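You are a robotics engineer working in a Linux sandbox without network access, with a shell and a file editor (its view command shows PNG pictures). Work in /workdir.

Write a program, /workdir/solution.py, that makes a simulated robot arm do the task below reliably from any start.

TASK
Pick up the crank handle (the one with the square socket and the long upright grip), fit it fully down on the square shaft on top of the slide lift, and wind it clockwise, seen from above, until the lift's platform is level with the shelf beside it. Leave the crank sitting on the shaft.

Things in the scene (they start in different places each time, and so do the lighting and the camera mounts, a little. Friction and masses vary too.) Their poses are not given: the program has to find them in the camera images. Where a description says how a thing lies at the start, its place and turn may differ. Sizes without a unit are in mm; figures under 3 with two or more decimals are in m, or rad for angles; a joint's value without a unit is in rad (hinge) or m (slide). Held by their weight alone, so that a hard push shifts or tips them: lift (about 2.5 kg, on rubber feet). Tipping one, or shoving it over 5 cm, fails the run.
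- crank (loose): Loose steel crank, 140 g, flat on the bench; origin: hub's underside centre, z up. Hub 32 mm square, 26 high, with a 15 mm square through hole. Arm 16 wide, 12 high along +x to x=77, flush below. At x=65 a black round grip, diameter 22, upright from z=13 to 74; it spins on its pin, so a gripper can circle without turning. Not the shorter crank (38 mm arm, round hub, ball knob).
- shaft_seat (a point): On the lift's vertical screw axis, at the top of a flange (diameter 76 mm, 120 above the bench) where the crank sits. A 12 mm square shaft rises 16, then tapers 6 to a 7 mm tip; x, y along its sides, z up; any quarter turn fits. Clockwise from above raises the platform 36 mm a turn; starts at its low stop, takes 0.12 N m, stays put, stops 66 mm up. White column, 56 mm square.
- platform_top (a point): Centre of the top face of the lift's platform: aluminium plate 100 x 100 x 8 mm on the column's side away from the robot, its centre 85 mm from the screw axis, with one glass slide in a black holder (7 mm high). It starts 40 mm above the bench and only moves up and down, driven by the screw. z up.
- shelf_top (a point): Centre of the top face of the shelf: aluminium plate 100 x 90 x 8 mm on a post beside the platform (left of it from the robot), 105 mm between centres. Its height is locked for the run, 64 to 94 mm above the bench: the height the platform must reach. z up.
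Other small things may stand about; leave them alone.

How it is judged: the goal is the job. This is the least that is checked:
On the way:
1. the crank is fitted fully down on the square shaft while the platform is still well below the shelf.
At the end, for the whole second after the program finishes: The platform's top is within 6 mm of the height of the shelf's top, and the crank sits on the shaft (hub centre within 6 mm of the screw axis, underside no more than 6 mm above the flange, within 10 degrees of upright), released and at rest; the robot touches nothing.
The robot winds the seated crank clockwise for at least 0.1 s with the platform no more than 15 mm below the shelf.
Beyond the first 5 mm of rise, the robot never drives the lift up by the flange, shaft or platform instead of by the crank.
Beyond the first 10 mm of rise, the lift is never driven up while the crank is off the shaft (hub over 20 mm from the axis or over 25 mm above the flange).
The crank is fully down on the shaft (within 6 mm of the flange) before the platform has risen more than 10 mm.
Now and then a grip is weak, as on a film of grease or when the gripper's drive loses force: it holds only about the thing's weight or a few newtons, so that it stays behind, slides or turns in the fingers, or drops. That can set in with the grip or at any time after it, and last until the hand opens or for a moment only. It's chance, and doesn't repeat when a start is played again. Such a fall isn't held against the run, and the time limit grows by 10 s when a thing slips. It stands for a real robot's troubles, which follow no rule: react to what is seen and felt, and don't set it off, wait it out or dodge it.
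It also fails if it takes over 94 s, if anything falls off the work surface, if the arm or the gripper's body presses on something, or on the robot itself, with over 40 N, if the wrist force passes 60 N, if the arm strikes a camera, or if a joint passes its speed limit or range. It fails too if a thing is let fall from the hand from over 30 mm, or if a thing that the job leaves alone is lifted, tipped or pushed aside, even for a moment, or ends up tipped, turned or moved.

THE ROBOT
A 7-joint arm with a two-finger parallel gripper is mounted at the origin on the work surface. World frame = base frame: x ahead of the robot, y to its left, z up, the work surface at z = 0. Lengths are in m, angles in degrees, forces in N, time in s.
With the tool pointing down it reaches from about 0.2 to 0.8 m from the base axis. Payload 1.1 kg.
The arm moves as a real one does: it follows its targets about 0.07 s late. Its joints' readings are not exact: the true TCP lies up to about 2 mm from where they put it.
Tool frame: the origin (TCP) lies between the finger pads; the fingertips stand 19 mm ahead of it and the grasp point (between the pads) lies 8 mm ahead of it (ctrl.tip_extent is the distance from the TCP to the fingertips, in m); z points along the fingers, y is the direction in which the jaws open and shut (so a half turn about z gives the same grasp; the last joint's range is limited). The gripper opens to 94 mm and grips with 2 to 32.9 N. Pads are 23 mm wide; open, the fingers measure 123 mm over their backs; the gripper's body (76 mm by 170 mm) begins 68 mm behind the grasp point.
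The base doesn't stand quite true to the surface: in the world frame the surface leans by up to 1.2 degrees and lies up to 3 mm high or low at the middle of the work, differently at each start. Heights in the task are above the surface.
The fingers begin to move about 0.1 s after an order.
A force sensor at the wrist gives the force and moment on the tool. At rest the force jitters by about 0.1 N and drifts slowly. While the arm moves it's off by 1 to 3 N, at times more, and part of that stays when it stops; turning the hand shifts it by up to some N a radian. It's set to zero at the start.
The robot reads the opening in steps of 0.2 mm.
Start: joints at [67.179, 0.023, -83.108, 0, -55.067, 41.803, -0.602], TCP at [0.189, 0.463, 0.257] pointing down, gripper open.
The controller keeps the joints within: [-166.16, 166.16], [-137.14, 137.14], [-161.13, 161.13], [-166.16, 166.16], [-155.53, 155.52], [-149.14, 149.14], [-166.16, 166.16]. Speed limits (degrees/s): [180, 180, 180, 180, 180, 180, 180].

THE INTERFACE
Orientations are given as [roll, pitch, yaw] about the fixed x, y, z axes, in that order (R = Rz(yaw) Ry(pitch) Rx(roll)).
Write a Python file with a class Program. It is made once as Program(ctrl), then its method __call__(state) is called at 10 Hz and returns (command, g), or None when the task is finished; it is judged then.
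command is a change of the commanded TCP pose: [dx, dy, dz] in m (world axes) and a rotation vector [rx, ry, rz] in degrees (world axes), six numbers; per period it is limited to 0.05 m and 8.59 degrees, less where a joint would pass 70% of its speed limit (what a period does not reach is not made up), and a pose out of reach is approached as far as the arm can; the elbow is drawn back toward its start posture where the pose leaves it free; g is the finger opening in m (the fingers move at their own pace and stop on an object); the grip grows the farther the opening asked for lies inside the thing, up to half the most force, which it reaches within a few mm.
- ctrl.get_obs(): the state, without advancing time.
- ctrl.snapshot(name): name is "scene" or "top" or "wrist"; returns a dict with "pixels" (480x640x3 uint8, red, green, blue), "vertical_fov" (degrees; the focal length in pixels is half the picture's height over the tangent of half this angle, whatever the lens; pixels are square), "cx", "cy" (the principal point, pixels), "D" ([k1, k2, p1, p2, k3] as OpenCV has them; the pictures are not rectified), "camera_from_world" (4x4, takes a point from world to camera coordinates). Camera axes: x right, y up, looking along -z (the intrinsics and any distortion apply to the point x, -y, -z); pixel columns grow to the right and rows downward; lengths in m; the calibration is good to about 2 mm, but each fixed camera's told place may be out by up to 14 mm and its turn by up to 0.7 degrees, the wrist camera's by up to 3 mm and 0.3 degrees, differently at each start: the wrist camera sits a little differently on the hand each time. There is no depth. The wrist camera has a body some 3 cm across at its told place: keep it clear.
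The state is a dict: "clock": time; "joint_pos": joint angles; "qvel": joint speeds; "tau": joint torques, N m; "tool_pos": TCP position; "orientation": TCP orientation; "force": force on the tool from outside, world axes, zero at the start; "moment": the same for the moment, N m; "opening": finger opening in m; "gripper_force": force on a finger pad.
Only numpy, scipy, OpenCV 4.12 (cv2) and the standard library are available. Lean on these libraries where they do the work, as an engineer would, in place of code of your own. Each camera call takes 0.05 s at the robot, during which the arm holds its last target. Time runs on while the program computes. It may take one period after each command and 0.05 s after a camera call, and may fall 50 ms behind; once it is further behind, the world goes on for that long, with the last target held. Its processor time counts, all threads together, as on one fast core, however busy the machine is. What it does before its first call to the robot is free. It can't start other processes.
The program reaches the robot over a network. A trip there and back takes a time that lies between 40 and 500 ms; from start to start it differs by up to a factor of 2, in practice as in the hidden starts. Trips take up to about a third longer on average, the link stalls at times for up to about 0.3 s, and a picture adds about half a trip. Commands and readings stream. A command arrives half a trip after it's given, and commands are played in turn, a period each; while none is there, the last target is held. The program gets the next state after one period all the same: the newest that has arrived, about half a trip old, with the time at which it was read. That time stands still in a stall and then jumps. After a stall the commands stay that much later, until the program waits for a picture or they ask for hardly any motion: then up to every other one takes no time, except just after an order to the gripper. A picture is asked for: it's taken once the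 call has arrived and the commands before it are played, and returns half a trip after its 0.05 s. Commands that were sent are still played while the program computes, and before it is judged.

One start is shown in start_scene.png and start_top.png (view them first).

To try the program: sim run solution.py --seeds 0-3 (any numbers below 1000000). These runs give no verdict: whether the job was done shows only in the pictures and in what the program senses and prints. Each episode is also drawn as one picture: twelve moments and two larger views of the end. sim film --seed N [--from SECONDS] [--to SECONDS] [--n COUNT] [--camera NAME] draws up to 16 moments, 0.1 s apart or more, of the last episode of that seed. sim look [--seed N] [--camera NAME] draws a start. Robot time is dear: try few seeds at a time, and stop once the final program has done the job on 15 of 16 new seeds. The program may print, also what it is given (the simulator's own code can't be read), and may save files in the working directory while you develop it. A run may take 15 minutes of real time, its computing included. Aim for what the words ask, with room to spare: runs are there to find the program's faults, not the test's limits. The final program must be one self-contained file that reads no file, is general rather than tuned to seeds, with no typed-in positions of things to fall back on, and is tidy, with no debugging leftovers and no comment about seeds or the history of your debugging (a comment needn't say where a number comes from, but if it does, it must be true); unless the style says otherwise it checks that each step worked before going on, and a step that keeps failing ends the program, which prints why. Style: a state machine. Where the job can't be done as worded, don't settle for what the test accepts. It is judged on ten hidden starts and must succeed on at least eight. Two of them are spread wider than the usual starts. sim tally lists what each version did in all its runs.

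View /workdir/start_scene.png

View /workdir/start_top.png

```bash
cd /workdir; ls -la; sim --help; sim run --help; sim look --help; sim film --help; nproc; python3 -V
```

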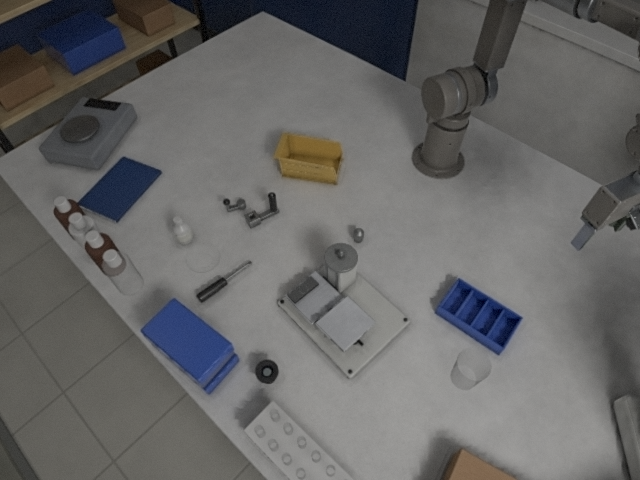

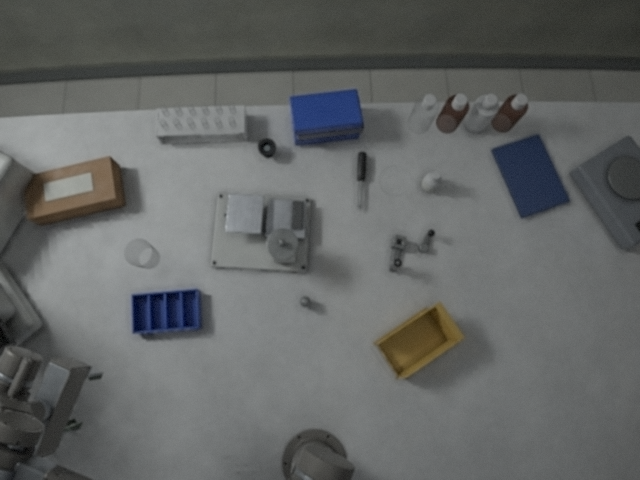

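```text
total 740
drwxr-xr-x  3 agent agent   4096 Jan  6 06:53 .
drwxr-xr-x 23 root  root    4096 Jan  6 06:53 ..
drwxr-xr-x  2 agent agent   4096 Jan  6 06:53 pics
-rw-r--r--  1 agent agent 388170 Jan  1  1970 start_scene.png
-rw-r--r--  1 agent agent 355089 Jan  1  1970 start_top.png
usage: sim [-h] {run,look,film,tally} ...

positional arguments:
  {run,look,film,tally}

options:
  -h, --help            show this help message and exit
usage: sim run [-h] [--seeds SEEDS] [--film] program

positional arguments:
  program

options:
  -h, --help     show this help message and exit
  --seeds SEEDS
  --film
usage: sim look [-h] [--seed SEED] [--camera CAMERA]

options:
  -h, --help       show this help message and exit
  --seed SEED
  --camera CAMERA
usage: sim film [-h] [--seed SEED] [--from START] [--to STOP] [--n N]
                [--camera CAMERA]

options:
  -h, --help       show this help message and exit
  --seed SEED
  --from START
  --to STOP
  --n N
  --camera CAMERA
4
Python 3.13.15
```

```bash
cd /workdir; for s in 1 2 3 4 5 6; do sim look --seed $s --camera top; done; sim look --seed 1 --camera wrist;  sim look --seed 1; ls -la pics; sim tally
```

```text
picture: /workdir/pics/look_1.png
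picture: /workdir/pics/look_2.png
picture: /workdir/pics/look_3.png
picture: /workdir/pics/look_4.png
picture: /workdir/pics/look_5.png
picture: /workdir/pics/look_6.png
picture: /workdir/pics/look_7.png
picture: /workdir/pics/look_8.png
total 2824
drwxr-xr-x 2 agent agent   4096 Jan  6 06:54 .
drwxr-xr-x 3 agent agent   4096 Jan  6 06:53 ..
-rw-r--r-- 1 agent agent 359047 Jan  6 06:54 look_1.png
-rw-r--r-- 1 agent agent 356350 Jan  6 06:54 look_2.png
-rw-r--r-- 1 agent agent 356713 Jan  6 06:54 look_3.png
-rw-r--r-- 1 agent agent 357444 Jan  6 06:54 look_4.png
-rw-r--r-- 1 agent agent 354452 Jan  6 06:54 look_5.png
-rw-r--r-- 1 agent agent 352525 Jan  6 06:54 look_6.png
-rw-r--r-- 1 agent agent 345718 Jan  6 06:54 look_7.png
-rw-r--r-- 1 agent agent 382608 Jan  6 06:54 look_8.png
no runs yet
```

```bash
cd /workdir; python3 -c "
import cv2,numpy as np
im=[cv2.imread(f'pics/look_{i}.png') for i in range(1,9)]
cv2.imwrite('m.png',np.vstack([np.hstack(im[0:2]),np.hstack(im[2:4]),np.hstack(im[4:6]),np.hstack(im[6:8])]))"
```

View /workdir/m.png

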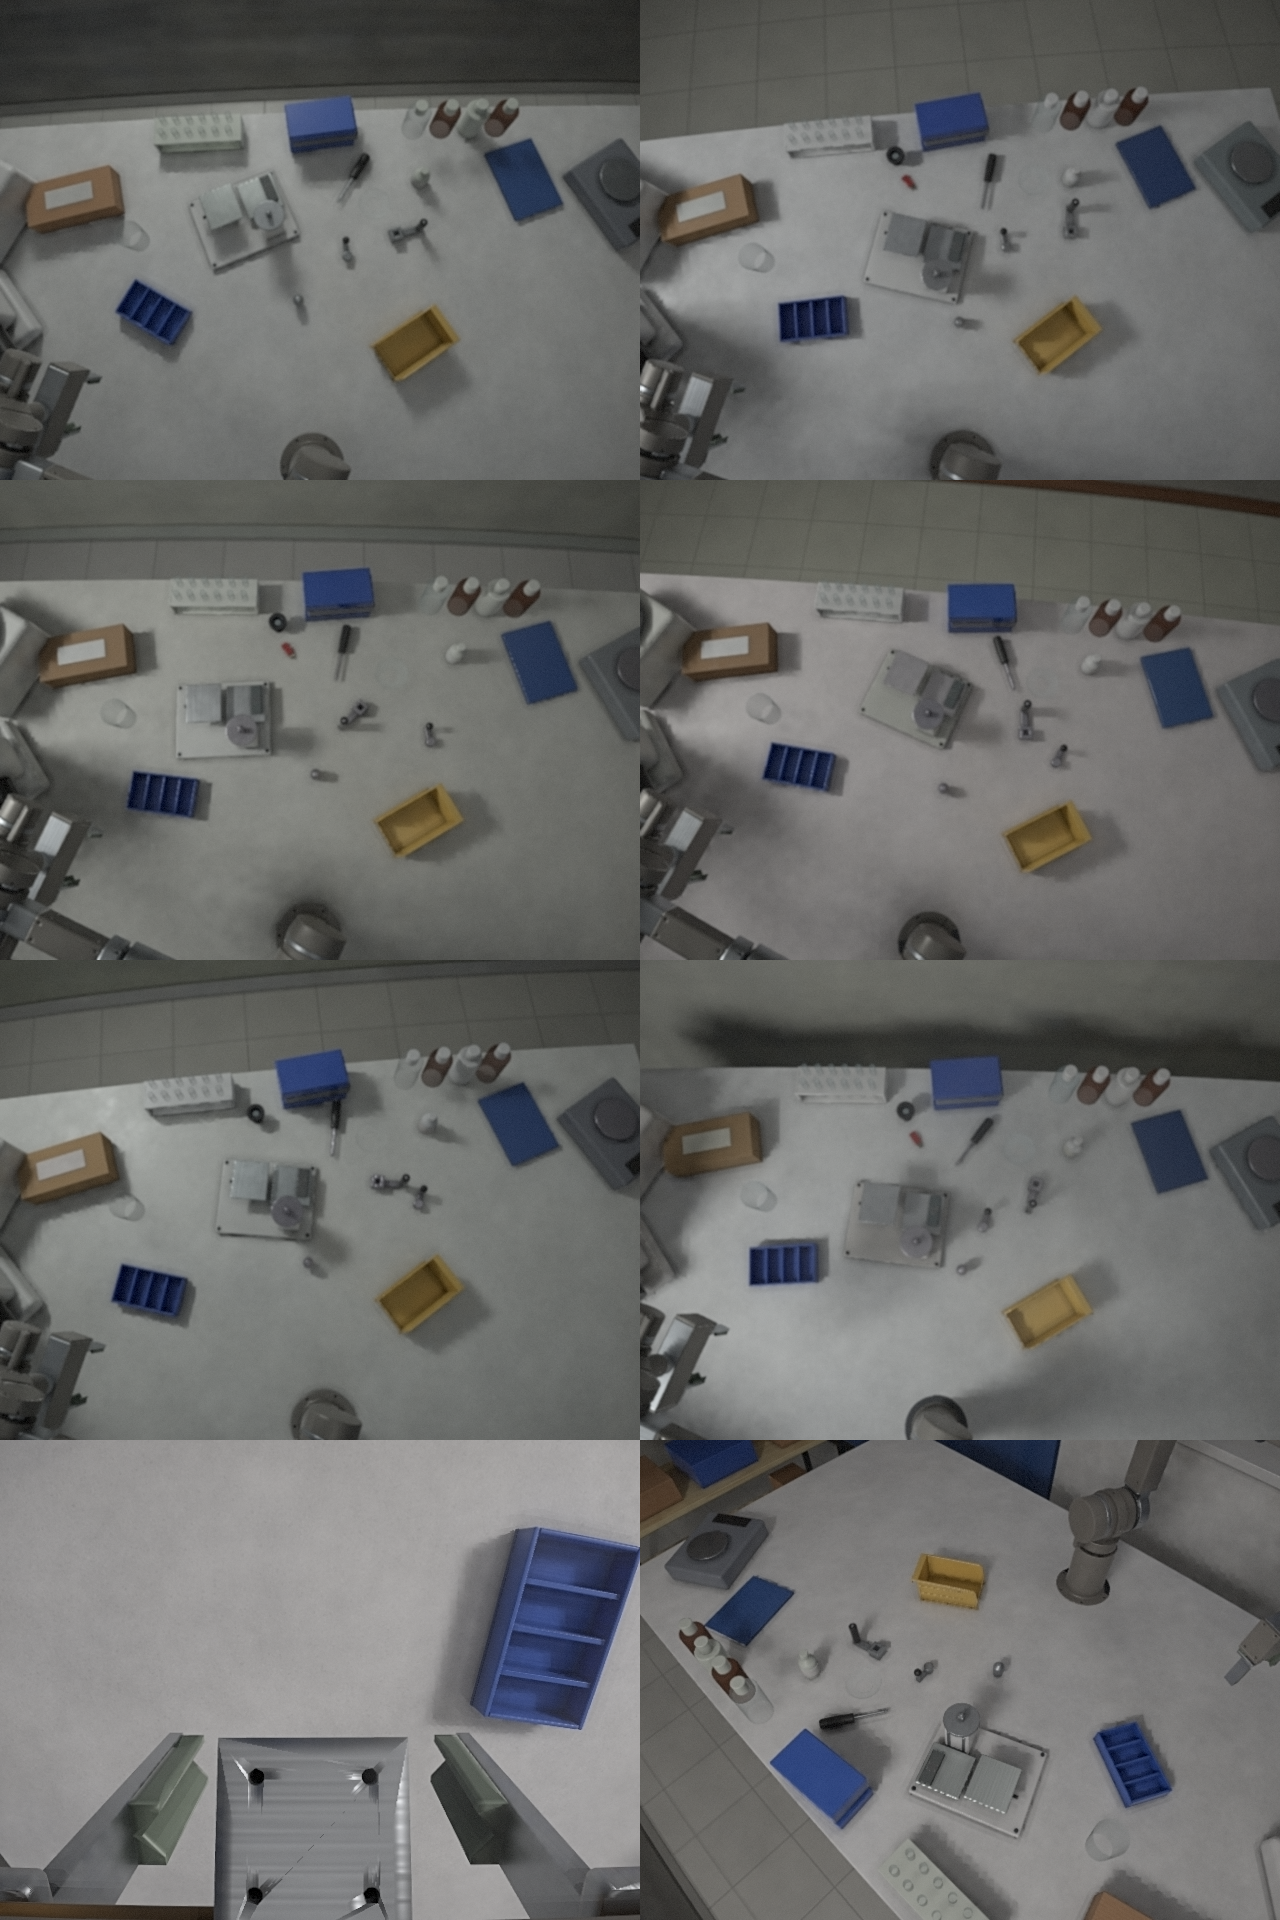

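```bash
mkdir -p /workdir/data; cd /workdir; cat > probe.py <<'E'
import numpy as np, pickle, time
from scipy.spatial.transform import Rotation as Ro
np.set_printoptions(precision=4,suppress=True,linewidth=150)
class Program:
    def __init__(s,ctrl):
        s.c=ctrl; s.g=s.run(); s.st=ctrl.get_obs(); print(s.st, ctrl.tip_extent,[a for a in dir(ctrl) if a[0]!='_'])
        s.p=np.array(s.st['tool_pos']); s.R=Ro.from_euler('xyz',s.st['orientation'],degrees=True); s.log=[]
    def __call__(s,st):
        s.st=st
        return next(s.g,None)
    def snap(s,n):
        d=dict(s.c.snapshot(n)); d['st']=s.c.get_obs(); d['name']=n; s.log.append(d)
        print(n,s.st['clock'],d['st']['clock'],{k:v for k,v in d.items() if k not in('pixels','st')})
        print(d['st'], s.p)
    def go(s,p,R,n):
        dp=(np.array(p)-s.p); dr=(R*s.R.inv()).as_rotvec(degrees=True)
        u=np.diff(0.5-0.5*np.cos(np.linspace(0,np.pi,n+1)))
        for k in u: yield np.r_[dp*k,dr*k],0.094
        s.p=np.array(p);s.R=R
        for k in range(5): yield np.zeros(6),0.094
    def run(s):
        for n in('top','scene','wrist'): s.snap(n)
        R0=s.R
        yield from s.go([.40,.08,.28],R0,22); s.snap('wrist')
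        yield from s.go([.40,-.2,.2],R0,16); s.snap('wrist'); s.snap('top')
        pickle.dump(s.log,open('data/probe.pkl','wb'))
E
sim run probe.py --seeds 1
```

```text
seed 1: ran (8.42 s)
  peaks (forces smoothed over 0.04 s; joint_speed as a share of its limit): {'wrist_N': 0.74, 'joint_speed': 0.25}
  printed:
    {'clock': 0.0, 'joint_pos': array([ 67.1801,   0.0562, -83.1664,   0.0051, -55.0795,  41.8039,  -0.602 ]), 'qvel': array([-0.1172, -0.0145,  0.1171,  0.1002,  0.008 ,  0.003 ,  0.0568]), 'tau': array([ -0.2721, -20.1387,  15.8129,  -0.4698,   1.3821,  -0.0114,   0.008 ]), 'tool_pos': array([0.1889, 0.4625, 0.2567]), 'orientation': array([ 179.9938,   -0.1059, -112.2173]), 'force': array([0., 0., 0.]), 'moment': array([ 0.0038, -0.0086,  0.0025]), 'gripper_force': 0.0, 'opening': 0.09405} 0.019 ['PlanningError', 'get_obs', 'snapshot', 'tip_extent']
    top 0.0 0.2583 {'vertical_fov': 53.723306709083964, 'cx': 311.9039017838468, 'cy': 241.97104627423744, 'D': array([-0.0862,  0.    ,  0.    ,  0.    ,  0.    ]), 'camera_from_world': array([[-0.0388, -0.9992, -0.0133,  0.0181],
           [ 0.9766, -0.0407,  0.2112, -0.5383],
           [-0.2115, -0.0048,  0.9774, -1.1438],
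           [ 0.    ,  0.    ,  0.    ,  1.    ]]), 'name': 'top'}
    {'clock': 0.2583, 'joint_pos': array([ 67.1794,   0.0558, -83.1683,   0.0056, -55.0793,  41.8033,  -0.6015]), 'qvel': array([-0.0174, -0.1024,  0.0218, -0.0526,  0.029 , -0.0109,  0.0135]), 'tau': array([ -0.2687, -21.3458,  15.8196,  -0.4802,   1.3691,  -0.0044,   0.0066]), 'tool_pos': array([0.1889, 0.4625, 0.2567]), 'orientation': array([ 179.9933,   -0.1066, -112.2184]), 'force': array([-0.08  ,  0.0538, -0.0229]), 'moment': array([ 0.0083,  0.0073, -0.0012]), 'gripper_force': 0.0, 'opening': 0.09405} [0.1889 0.4625 0.2567]
    scene 0.0 0.6583 {'vertical_fov': 56.59497829163977, 'cx': 318.39886028117854, 'cy': 238.71556894344667, 'D': array([-0.0693,  0.    ,  0.    ,  0.    ,  0.    ]), 'camera_from_world': array([[-0.6868,  0.7266,  0.0173,  0.3656],
           [-0.6052, -0.5849,  0.5401,  0.2789],
           [ 0.4025,  0.3605,  0.8414, -1.2834],
           [ 0.    ,  0.    ,  0.    ,  1.    ]]), 'name': 'scene'}
    {'clock': 0.6583, 'joint_pos': array([ 67.1791,   0.0559, -83.1669,   0.0044, -55.0796,  41.8026,  -0.6015]), 'qvel': array([-0.0741, -0.0695, -0.0476, -0.0955, -0.2305, -0.0704,  0.0116]), 'tau': array([ -0.263 , -22.4896,  15.7981,  -0.4757,   1.3804,  -0.0154,  -0.0016]), 'tool_pos': array([0.1889, 0.4625, 0.2567]), 'orientation': array([ 179.9946,   -0.105 , -112.2188]), 'force': array([ 0.0721, -0.0288, -0.0643]), 'moment': array([-0.0005,  0.006 ,  0.002 ]), 'gripper_force': 0.0, 'opening': 0.09405} [0.1889 0.4625 0.2567]
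    wrist 0.0 1.0417 {'vertical_fov': 61.17246218383456, 'cx': 322.3901036612353, 'cy': 239.41628609137112, 'D': array([-0.0386,  0.    ,  0.    ,  0.    ,  0.    ]), 'camera_from_world': array([[ 0.9259, -0.3779,  0.0004, -0.0007],
           [ 0.3619,  0.8865, -0.2882, -0.4421],
           [ 0.1085,  0.267 ,  0.9576, -0.5402],
           [ 0.    ,  0.    ,  0.    ,  1.    ]]), 'name': 'wrist'}
    {'clock': 1.0417, 'joint_pos': array([ 67.1805,   0.0564, -83.1676,   0.0058, -55.0805,  41.803 ,  -0.6029]), 'qvel': array([ 0.0582, -0.033 ,  0.0369,  0.0807, -0.0655,  0.0432, -0.0739]), 'tau': array([ -0.2702, -22.484 ,  15.7962,  -0.4843,   1.3722,  -0.017 ,   0.001 ]), 'tool_pos': array([0.1889, 0.4625, 0.2567]), 'orientation': array([ 179.9931,   -0.1074, -112.2159]), 'force': array([-0.064 , -0.0896, -0.036 ]), 'moment': array([ 0.0003,  0.0043, -0.0037]), 'gripper_force': 0.0, 'opening': 0.09405} [0.1889 0.4625 0.2567]
    wrist 3.7333 4.1333 {'vertical_fov': 61.17246218383456, 'cx': 322.3901036612353, 'cy': 239.41628609137112, 'D': array([-0.0386,  0.    ,  0.    ,  0.    ,  0.    ]), 'camera_from_world': array([[ 0.9255, -0.3788,  0.0004, -0.3407],
           [ 0.363 ,  0.8867, -0.2864, -0.1734],
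           [ 0.1082,  0.2652,  0.9581, -0.4839],
           [ 0.    ,  0.    ,  0.    ,  1.    ]]), 'name': 'wrist'}
    {'clock': 4.1333, 'joint_pos': array([ 10.5534, -14.7707, -92.8684,   0.005 , -61.8432,  40.0657, -57.1718]), 'qvel': array([ 0.0208,  0.0367,  0.0587, -0.0767,  0.1076, -0.0457,  0.046 ]), 'tau': array([-3.092 ,  0.4489, 21.7769, -0.6398,  2.6545,  0.7652, -0.1742]), 'tool_pos': array([0.4002, 0.0799, 0.2808]), 'orientation': array([ 179.9918,    0.0005, -112.2738]), 'force': array([ 0.2486,  0.68  , -0.4998]), 'moment': array([ 0.0093, -0.0138, -0.0005]), 'gripper_force': 0.0, 'opening': 0.09405} [0.4  0.08 0.28]
    wrist 6.225 6.6333 {'vertical_fov': 61.17246218383456, 'cx': 322.3901036612353, 'cy': 239.41628609137112, 'D': array([-0.0386,  0.    ,  0.    ,  0.    ,  0.    ]), 'camera_from_world': array([[ 0.9256, -0.3785,  0.0003, -0.4463],
           [ 0.3627,  0.8868, -0.2863,  0.0521],
           [ 0.1081,  0.2651,  0.9581, -0.3332],
           [ 0.    ,  0.    ,  0.    ,  1.    ]]), 'name': 'wrist'}
    {'clock': 6.6333, 'joint_pos': array([-27.2316,  -7.6965, -96.8235,   0.005 , -56.3444,  34.5057, -94.9746]), 'qvel': array([-0.0639, -0.0547,  0.0863, -0.1056, -0.0338, -0.0085, -0.0171]), 'tau': array([-4.0933, -1.5845, 22.0403, -0.8333,  2.7169, -0.785 , -0.1754]), 'tool_pos': array([ 0.4   , -0.1999,  0.201 ]), 'orientation': array([-179.9768,    0.003 , -112.257 ]), 'force': array([ 0.0015,  0.485 , -0.0721]), 'moment': array([-0.0032, -0.0065,  0.0018]), 'gripper_force': 0.0, 'opening': 0.09405} [ 0.4 -0.2  0.2]
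    top 6.225 7.0167 {'vertical_fov': 53.723306709083964, 'cx': 311.9039017838468, 'cy': 241.97104627423744, 'D': array([-0.0862,  0.    ,  0.    ,  0.    ,  0.    ]), 'camera_from_world': array([[-0.0388, -0.9992, -0.0133,  0.0181],
           [ 0.9766, -0.0407,  0.2112, -0.5383],
           [-0.2115, -0.0048,  0.9774, -1.1438],
           [ 0.    ,  0.    ,  0.    ,  1.    ]]), 'name': 'top'}
    {'clock': 7.0167, 'joint_pos': array([-27.2322,  -7.6962, -96.824 ,   0.0054, -56.2983,  34.5041, -94.9738]), 'qvel': array([-0.0659,  0.0037,  0.0542,  0.0743,  0.2142, -0.061 , -0.0249]), 'tau': array([-2.0841,  0.0733, 22.2099, -0.879 ,  2.467 , -0.7824, -0.1424]), 'tool_pos': array([ 0.4003, -0.2   ,  0.201 ]), 'orientation': array([-179.9299,   -0.0007, -112.2583]), 'force': array([0.1862, 0.5557, 0.0482]), 'moment': array([ 0.0028, -0.0043,  0.0019]), 'gripper_force': 0.0, 'opening': 0.09405} [ 0.4 -0.2  0.2]
seed 1 drawn, picture: /workdir/pics/film_1_1.png
1 run
```

```bash
cd /workdir; python3 -c "
import cv2,numpy as np,pickle
from scipy.spatial.transform import Rotation as Ro
np.set_printoptions(precision=4,suppress=True)
L=pickle.load(open('data/probe.pkl','rb'))
for d in L:
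  W=np.linalg.inv(d['camera_from_world']);print(d['name'],W[:3,3])
  if d['name']=='wrist':
    T=np.eye(4);T[:3,:3]=Ro.from_euler('xyz',d['st']['orientation'],degrees=True).as_matrix();T[:3,3]=d['st']['tool_pos'];print(np.linalg.inv(T)@W)
im=[d['pixels'][...,::-1] for d in L]
cv2.imwrite('m.png',np.vstack([np.hstack(im[2:4]),np.hstack(im[4:6])]))"
```

View /workdir/m.png

View /workdir/pics/film_1_1.png

```text
top [ 0.2844 -0.0093  1.2318]
scene [0.9365 0.3601 0.923 ]
wrist [0.2193 0.5359 0.3899]
[[-0.0003 -0.9581 -0.2864 -0.0792]
 [-1.      0.0001  0.0006 -0.0004]
 [-0.0005  0.2864 -0.9581 -0.1334]
 [ 0.      0.      0.      1.    ]]
wrist [0.4306 0.153  0.4141]
[[-0.0003 -0.9581 -0.2865 -0.0791]
 [-1.      0.0001  0.0006 -0.0004]
 [-0.0005  0.2865 -0.9581 -0.1333]
 [ 0.      0.      0.      1.    ]]
wrist [ 0.4302 -0.1267  0.3343]
[[-0.0003 -0.9581 -0.2864 -0.0792]
 [-1.      0.0003 -0.     -0.0003]
 [ 0.0001  0.2864 -0.9581 -0.1333]
 [ 0.      0.      0.      1.    ]]
top [ 0.2844 -0.0093  1.2318]
```

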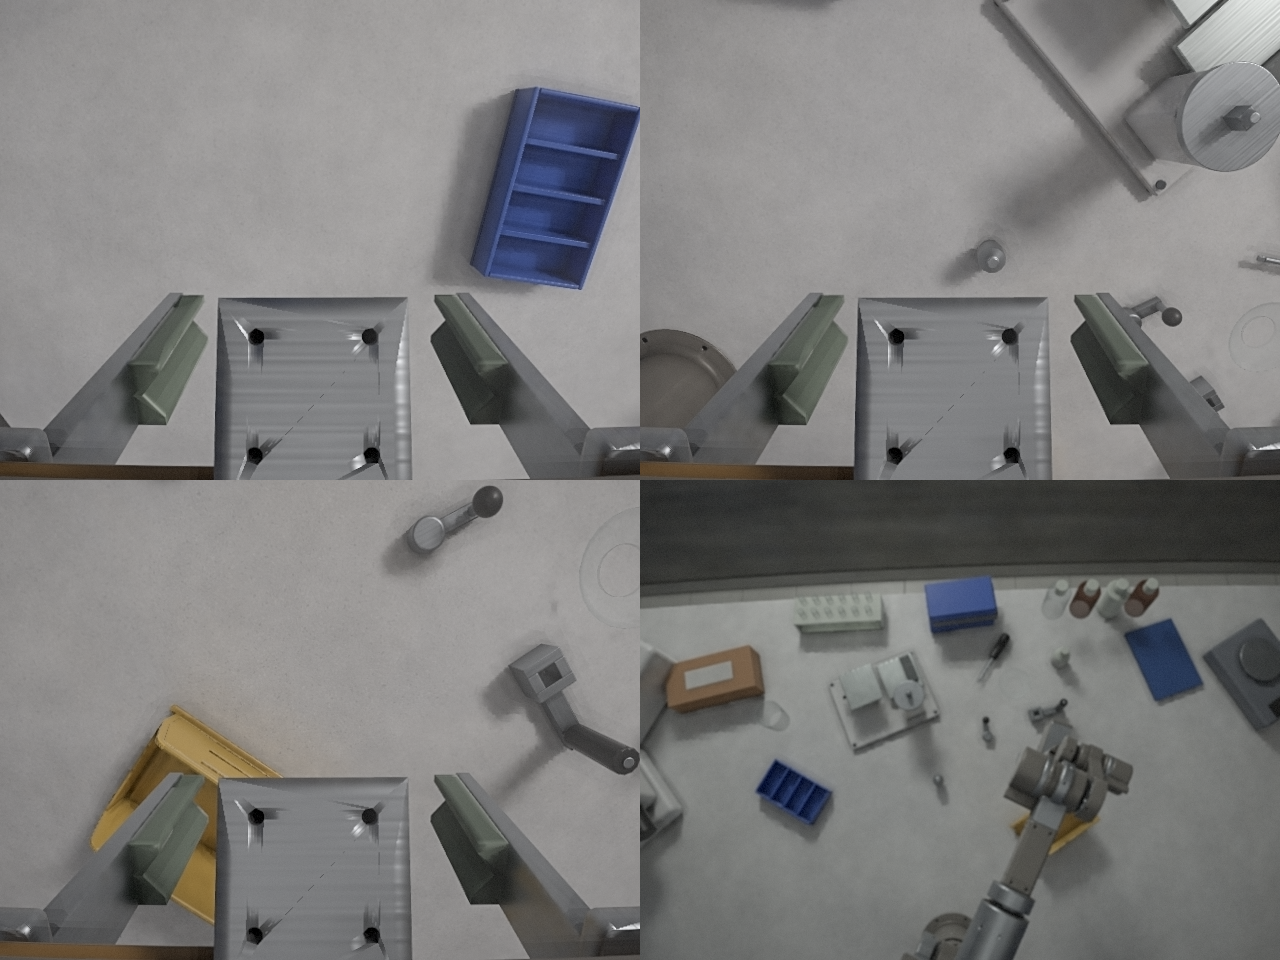

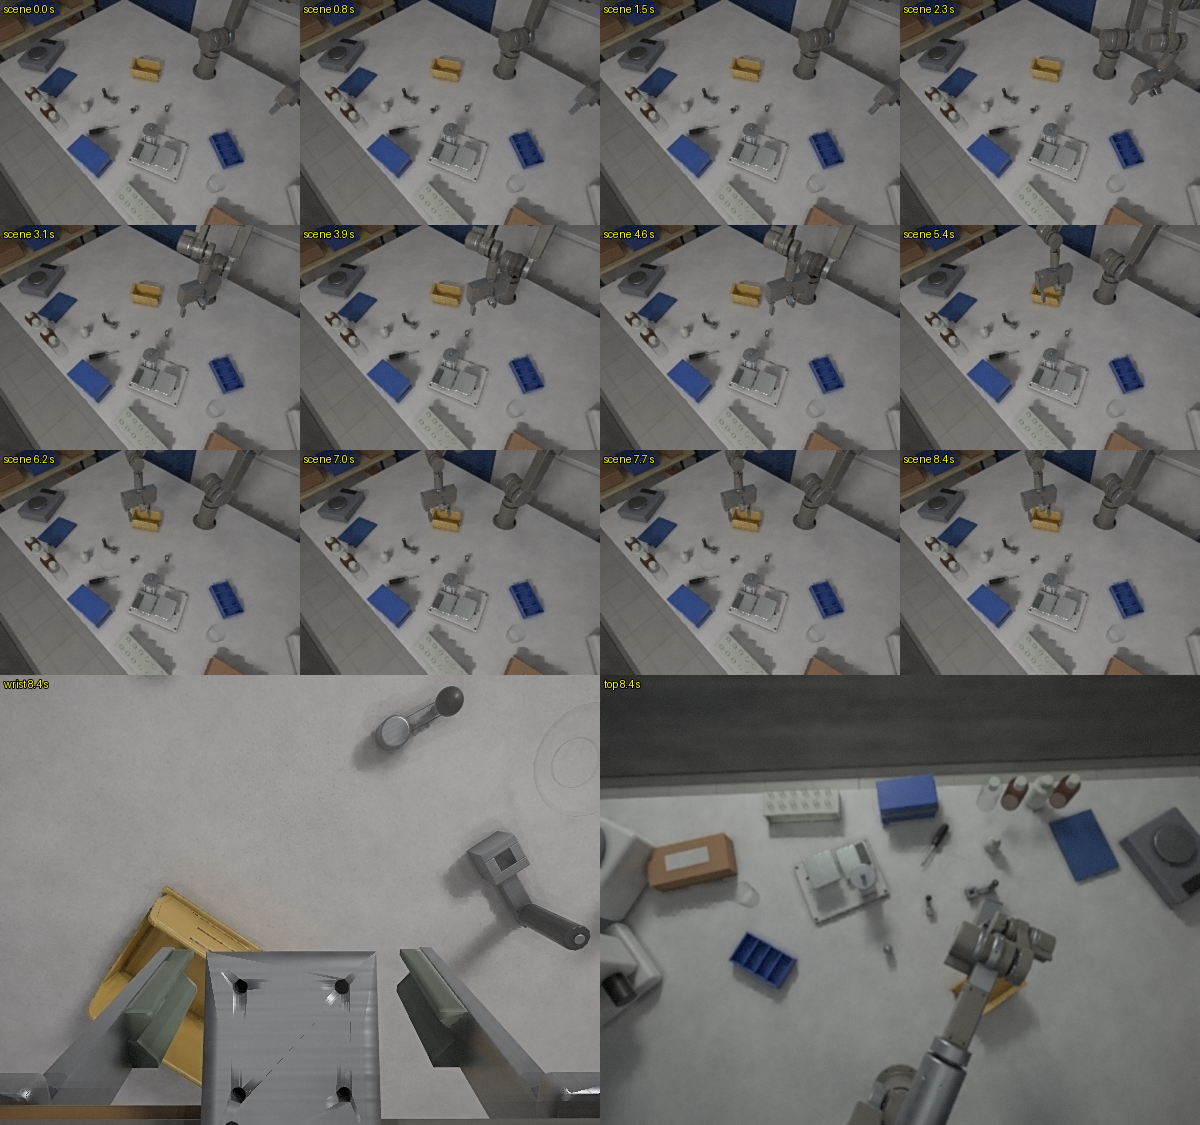

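```bash
cd /workdir; cat > probe.py <<'E'
import numpy as np, pickle, os
class Program:
    def __init__(s,ctrl):
        L=[dict(ctrl.snapshot(n)) for n in('top','scene')]
        k=len([f for f in os.listdir('data') if f.startswith('fix')])
        pickle.dump(L,open('data/fix_%06d.pkl'%int(L[0]['cx']*1000),'wb')); print(int(L[0]['cx']*1000), ctrl.get_obs()['clock'])
    def __call__(s,st): return None
E
sim run probe.py --seeds 0-13 | grep -v -e peaks -e printed -e drawn | paste - -; ls data
python3 -c "
import cv2,numpy as np,pickle,glob
F=sorted(glob.glob('data/fix*'))
im=[cv2.resize(pickle.load(open(f,'rb'))[0]['pixels'][130:330,170:470,::-1],None,fx=1.6,fy=1.6,interpolation=cv2.INTER_CUBIC) for f in F]
im+=[im[0]*0]*2
cv2.imwrite('m.png',np.vstack([np.hstack(im[i:i+4]) for i in range(0,16,4)]))"
```

View /workdir/m.png

```text
seed 0: ran (2.06 s)	    311903 0.6417
seed 1: ran (2.07 s)	    311903 0.6583
seed 2: ran (1.93 s)	    311903 0.5333
seed 3: ran (2.08 s)	    311903 0.6667
seed 4: ran (2.36 s)	    311903 0.9
seed 5: ran (2.0 s)	    311903 0.5917
seed 6: ran (1.98 s)	    311903 0.5833
seed 7: ran (1.97 s)	    311903 0.575
seed 8: ran (2.02 s)	    311903 0.625
seed 9: ran (2.11 s)	    311903 0.6833
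seed 10: ran (2.35 s)	    311903 0.9
seed 11: ran (1.98 s)	    311903 0.5833
seed 12: ran (1.97 s)	    311903 0.575
seed 13: ran (2.38 s)	    311903 0.9
14 run	
fix_311903.pkl
probe.pkl
Traceback (most recent call last):
  File "<string>", line 6, in <module>
    cv2.imwrite('m.png',np.vstack([np.hstack(im[i:i+4]) for i in range(0,16,4)]))
                                   ~~~~~~~~~^^^^^^^^^^^
ValueError: need at least one array to concatenate
```

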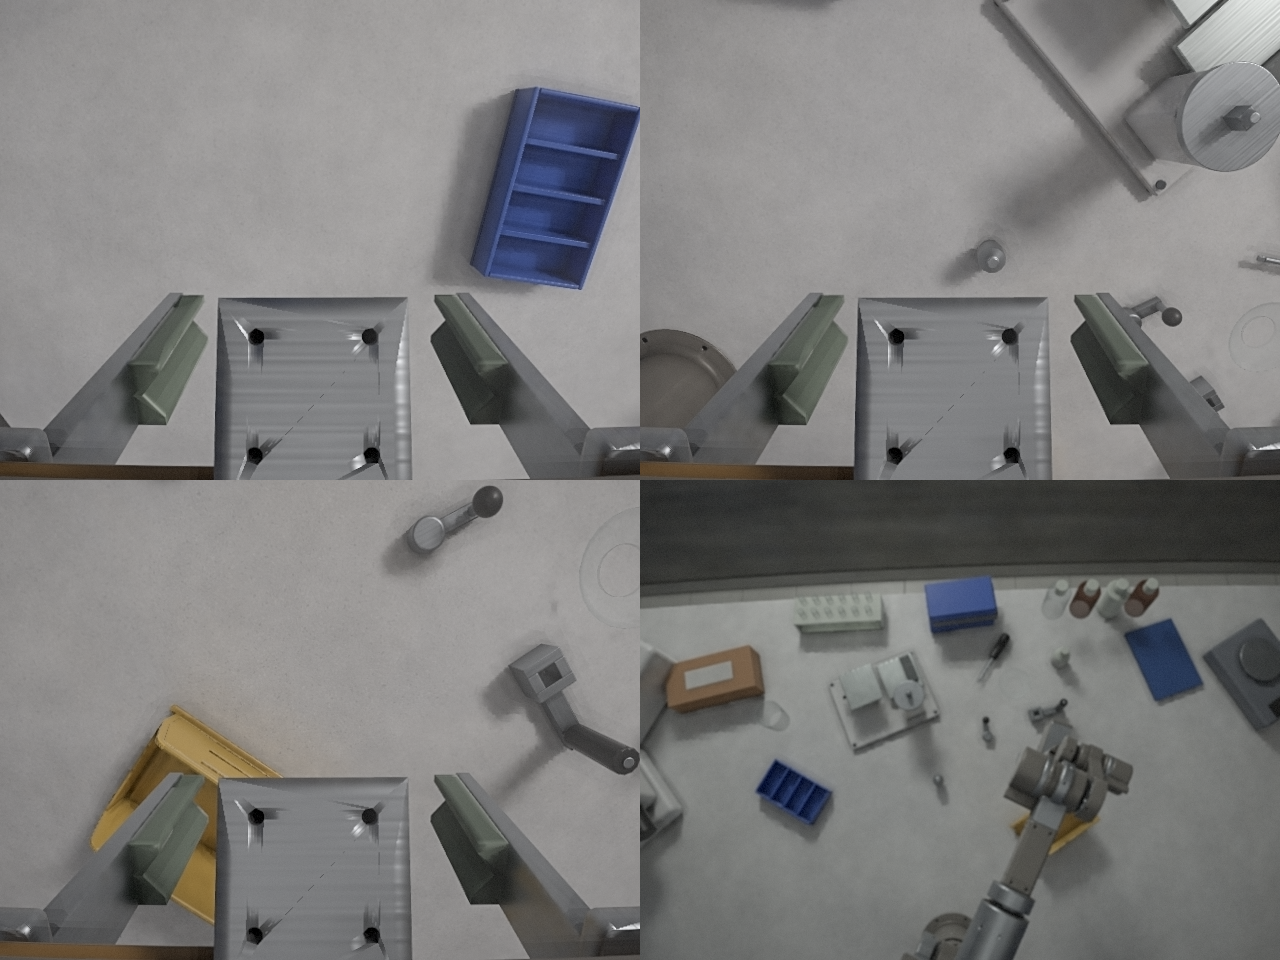

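```bash
cd /workdir; mkdir -p tops; for s in $(seq 0 29); do p=$(sim look --seed $s --camera top | awk '{print $2}'); mv $p tops/t$s.png; done
python3 -c "
import cv2,numpy as np,pickle,glob
im=[cv2.resize(cv2.imread(f'tops/t{i}.png')[130:330,170:470],None,fx=1.3,fy=1.3,interpolation=cv2.INTER_CUBIC) for i in range(30)]
cv2.imwrite('m.png',np.vstack([np.hstack(im[i:i+5]) for i in range(0,30,5)]))"
```

View /workdir/m.png

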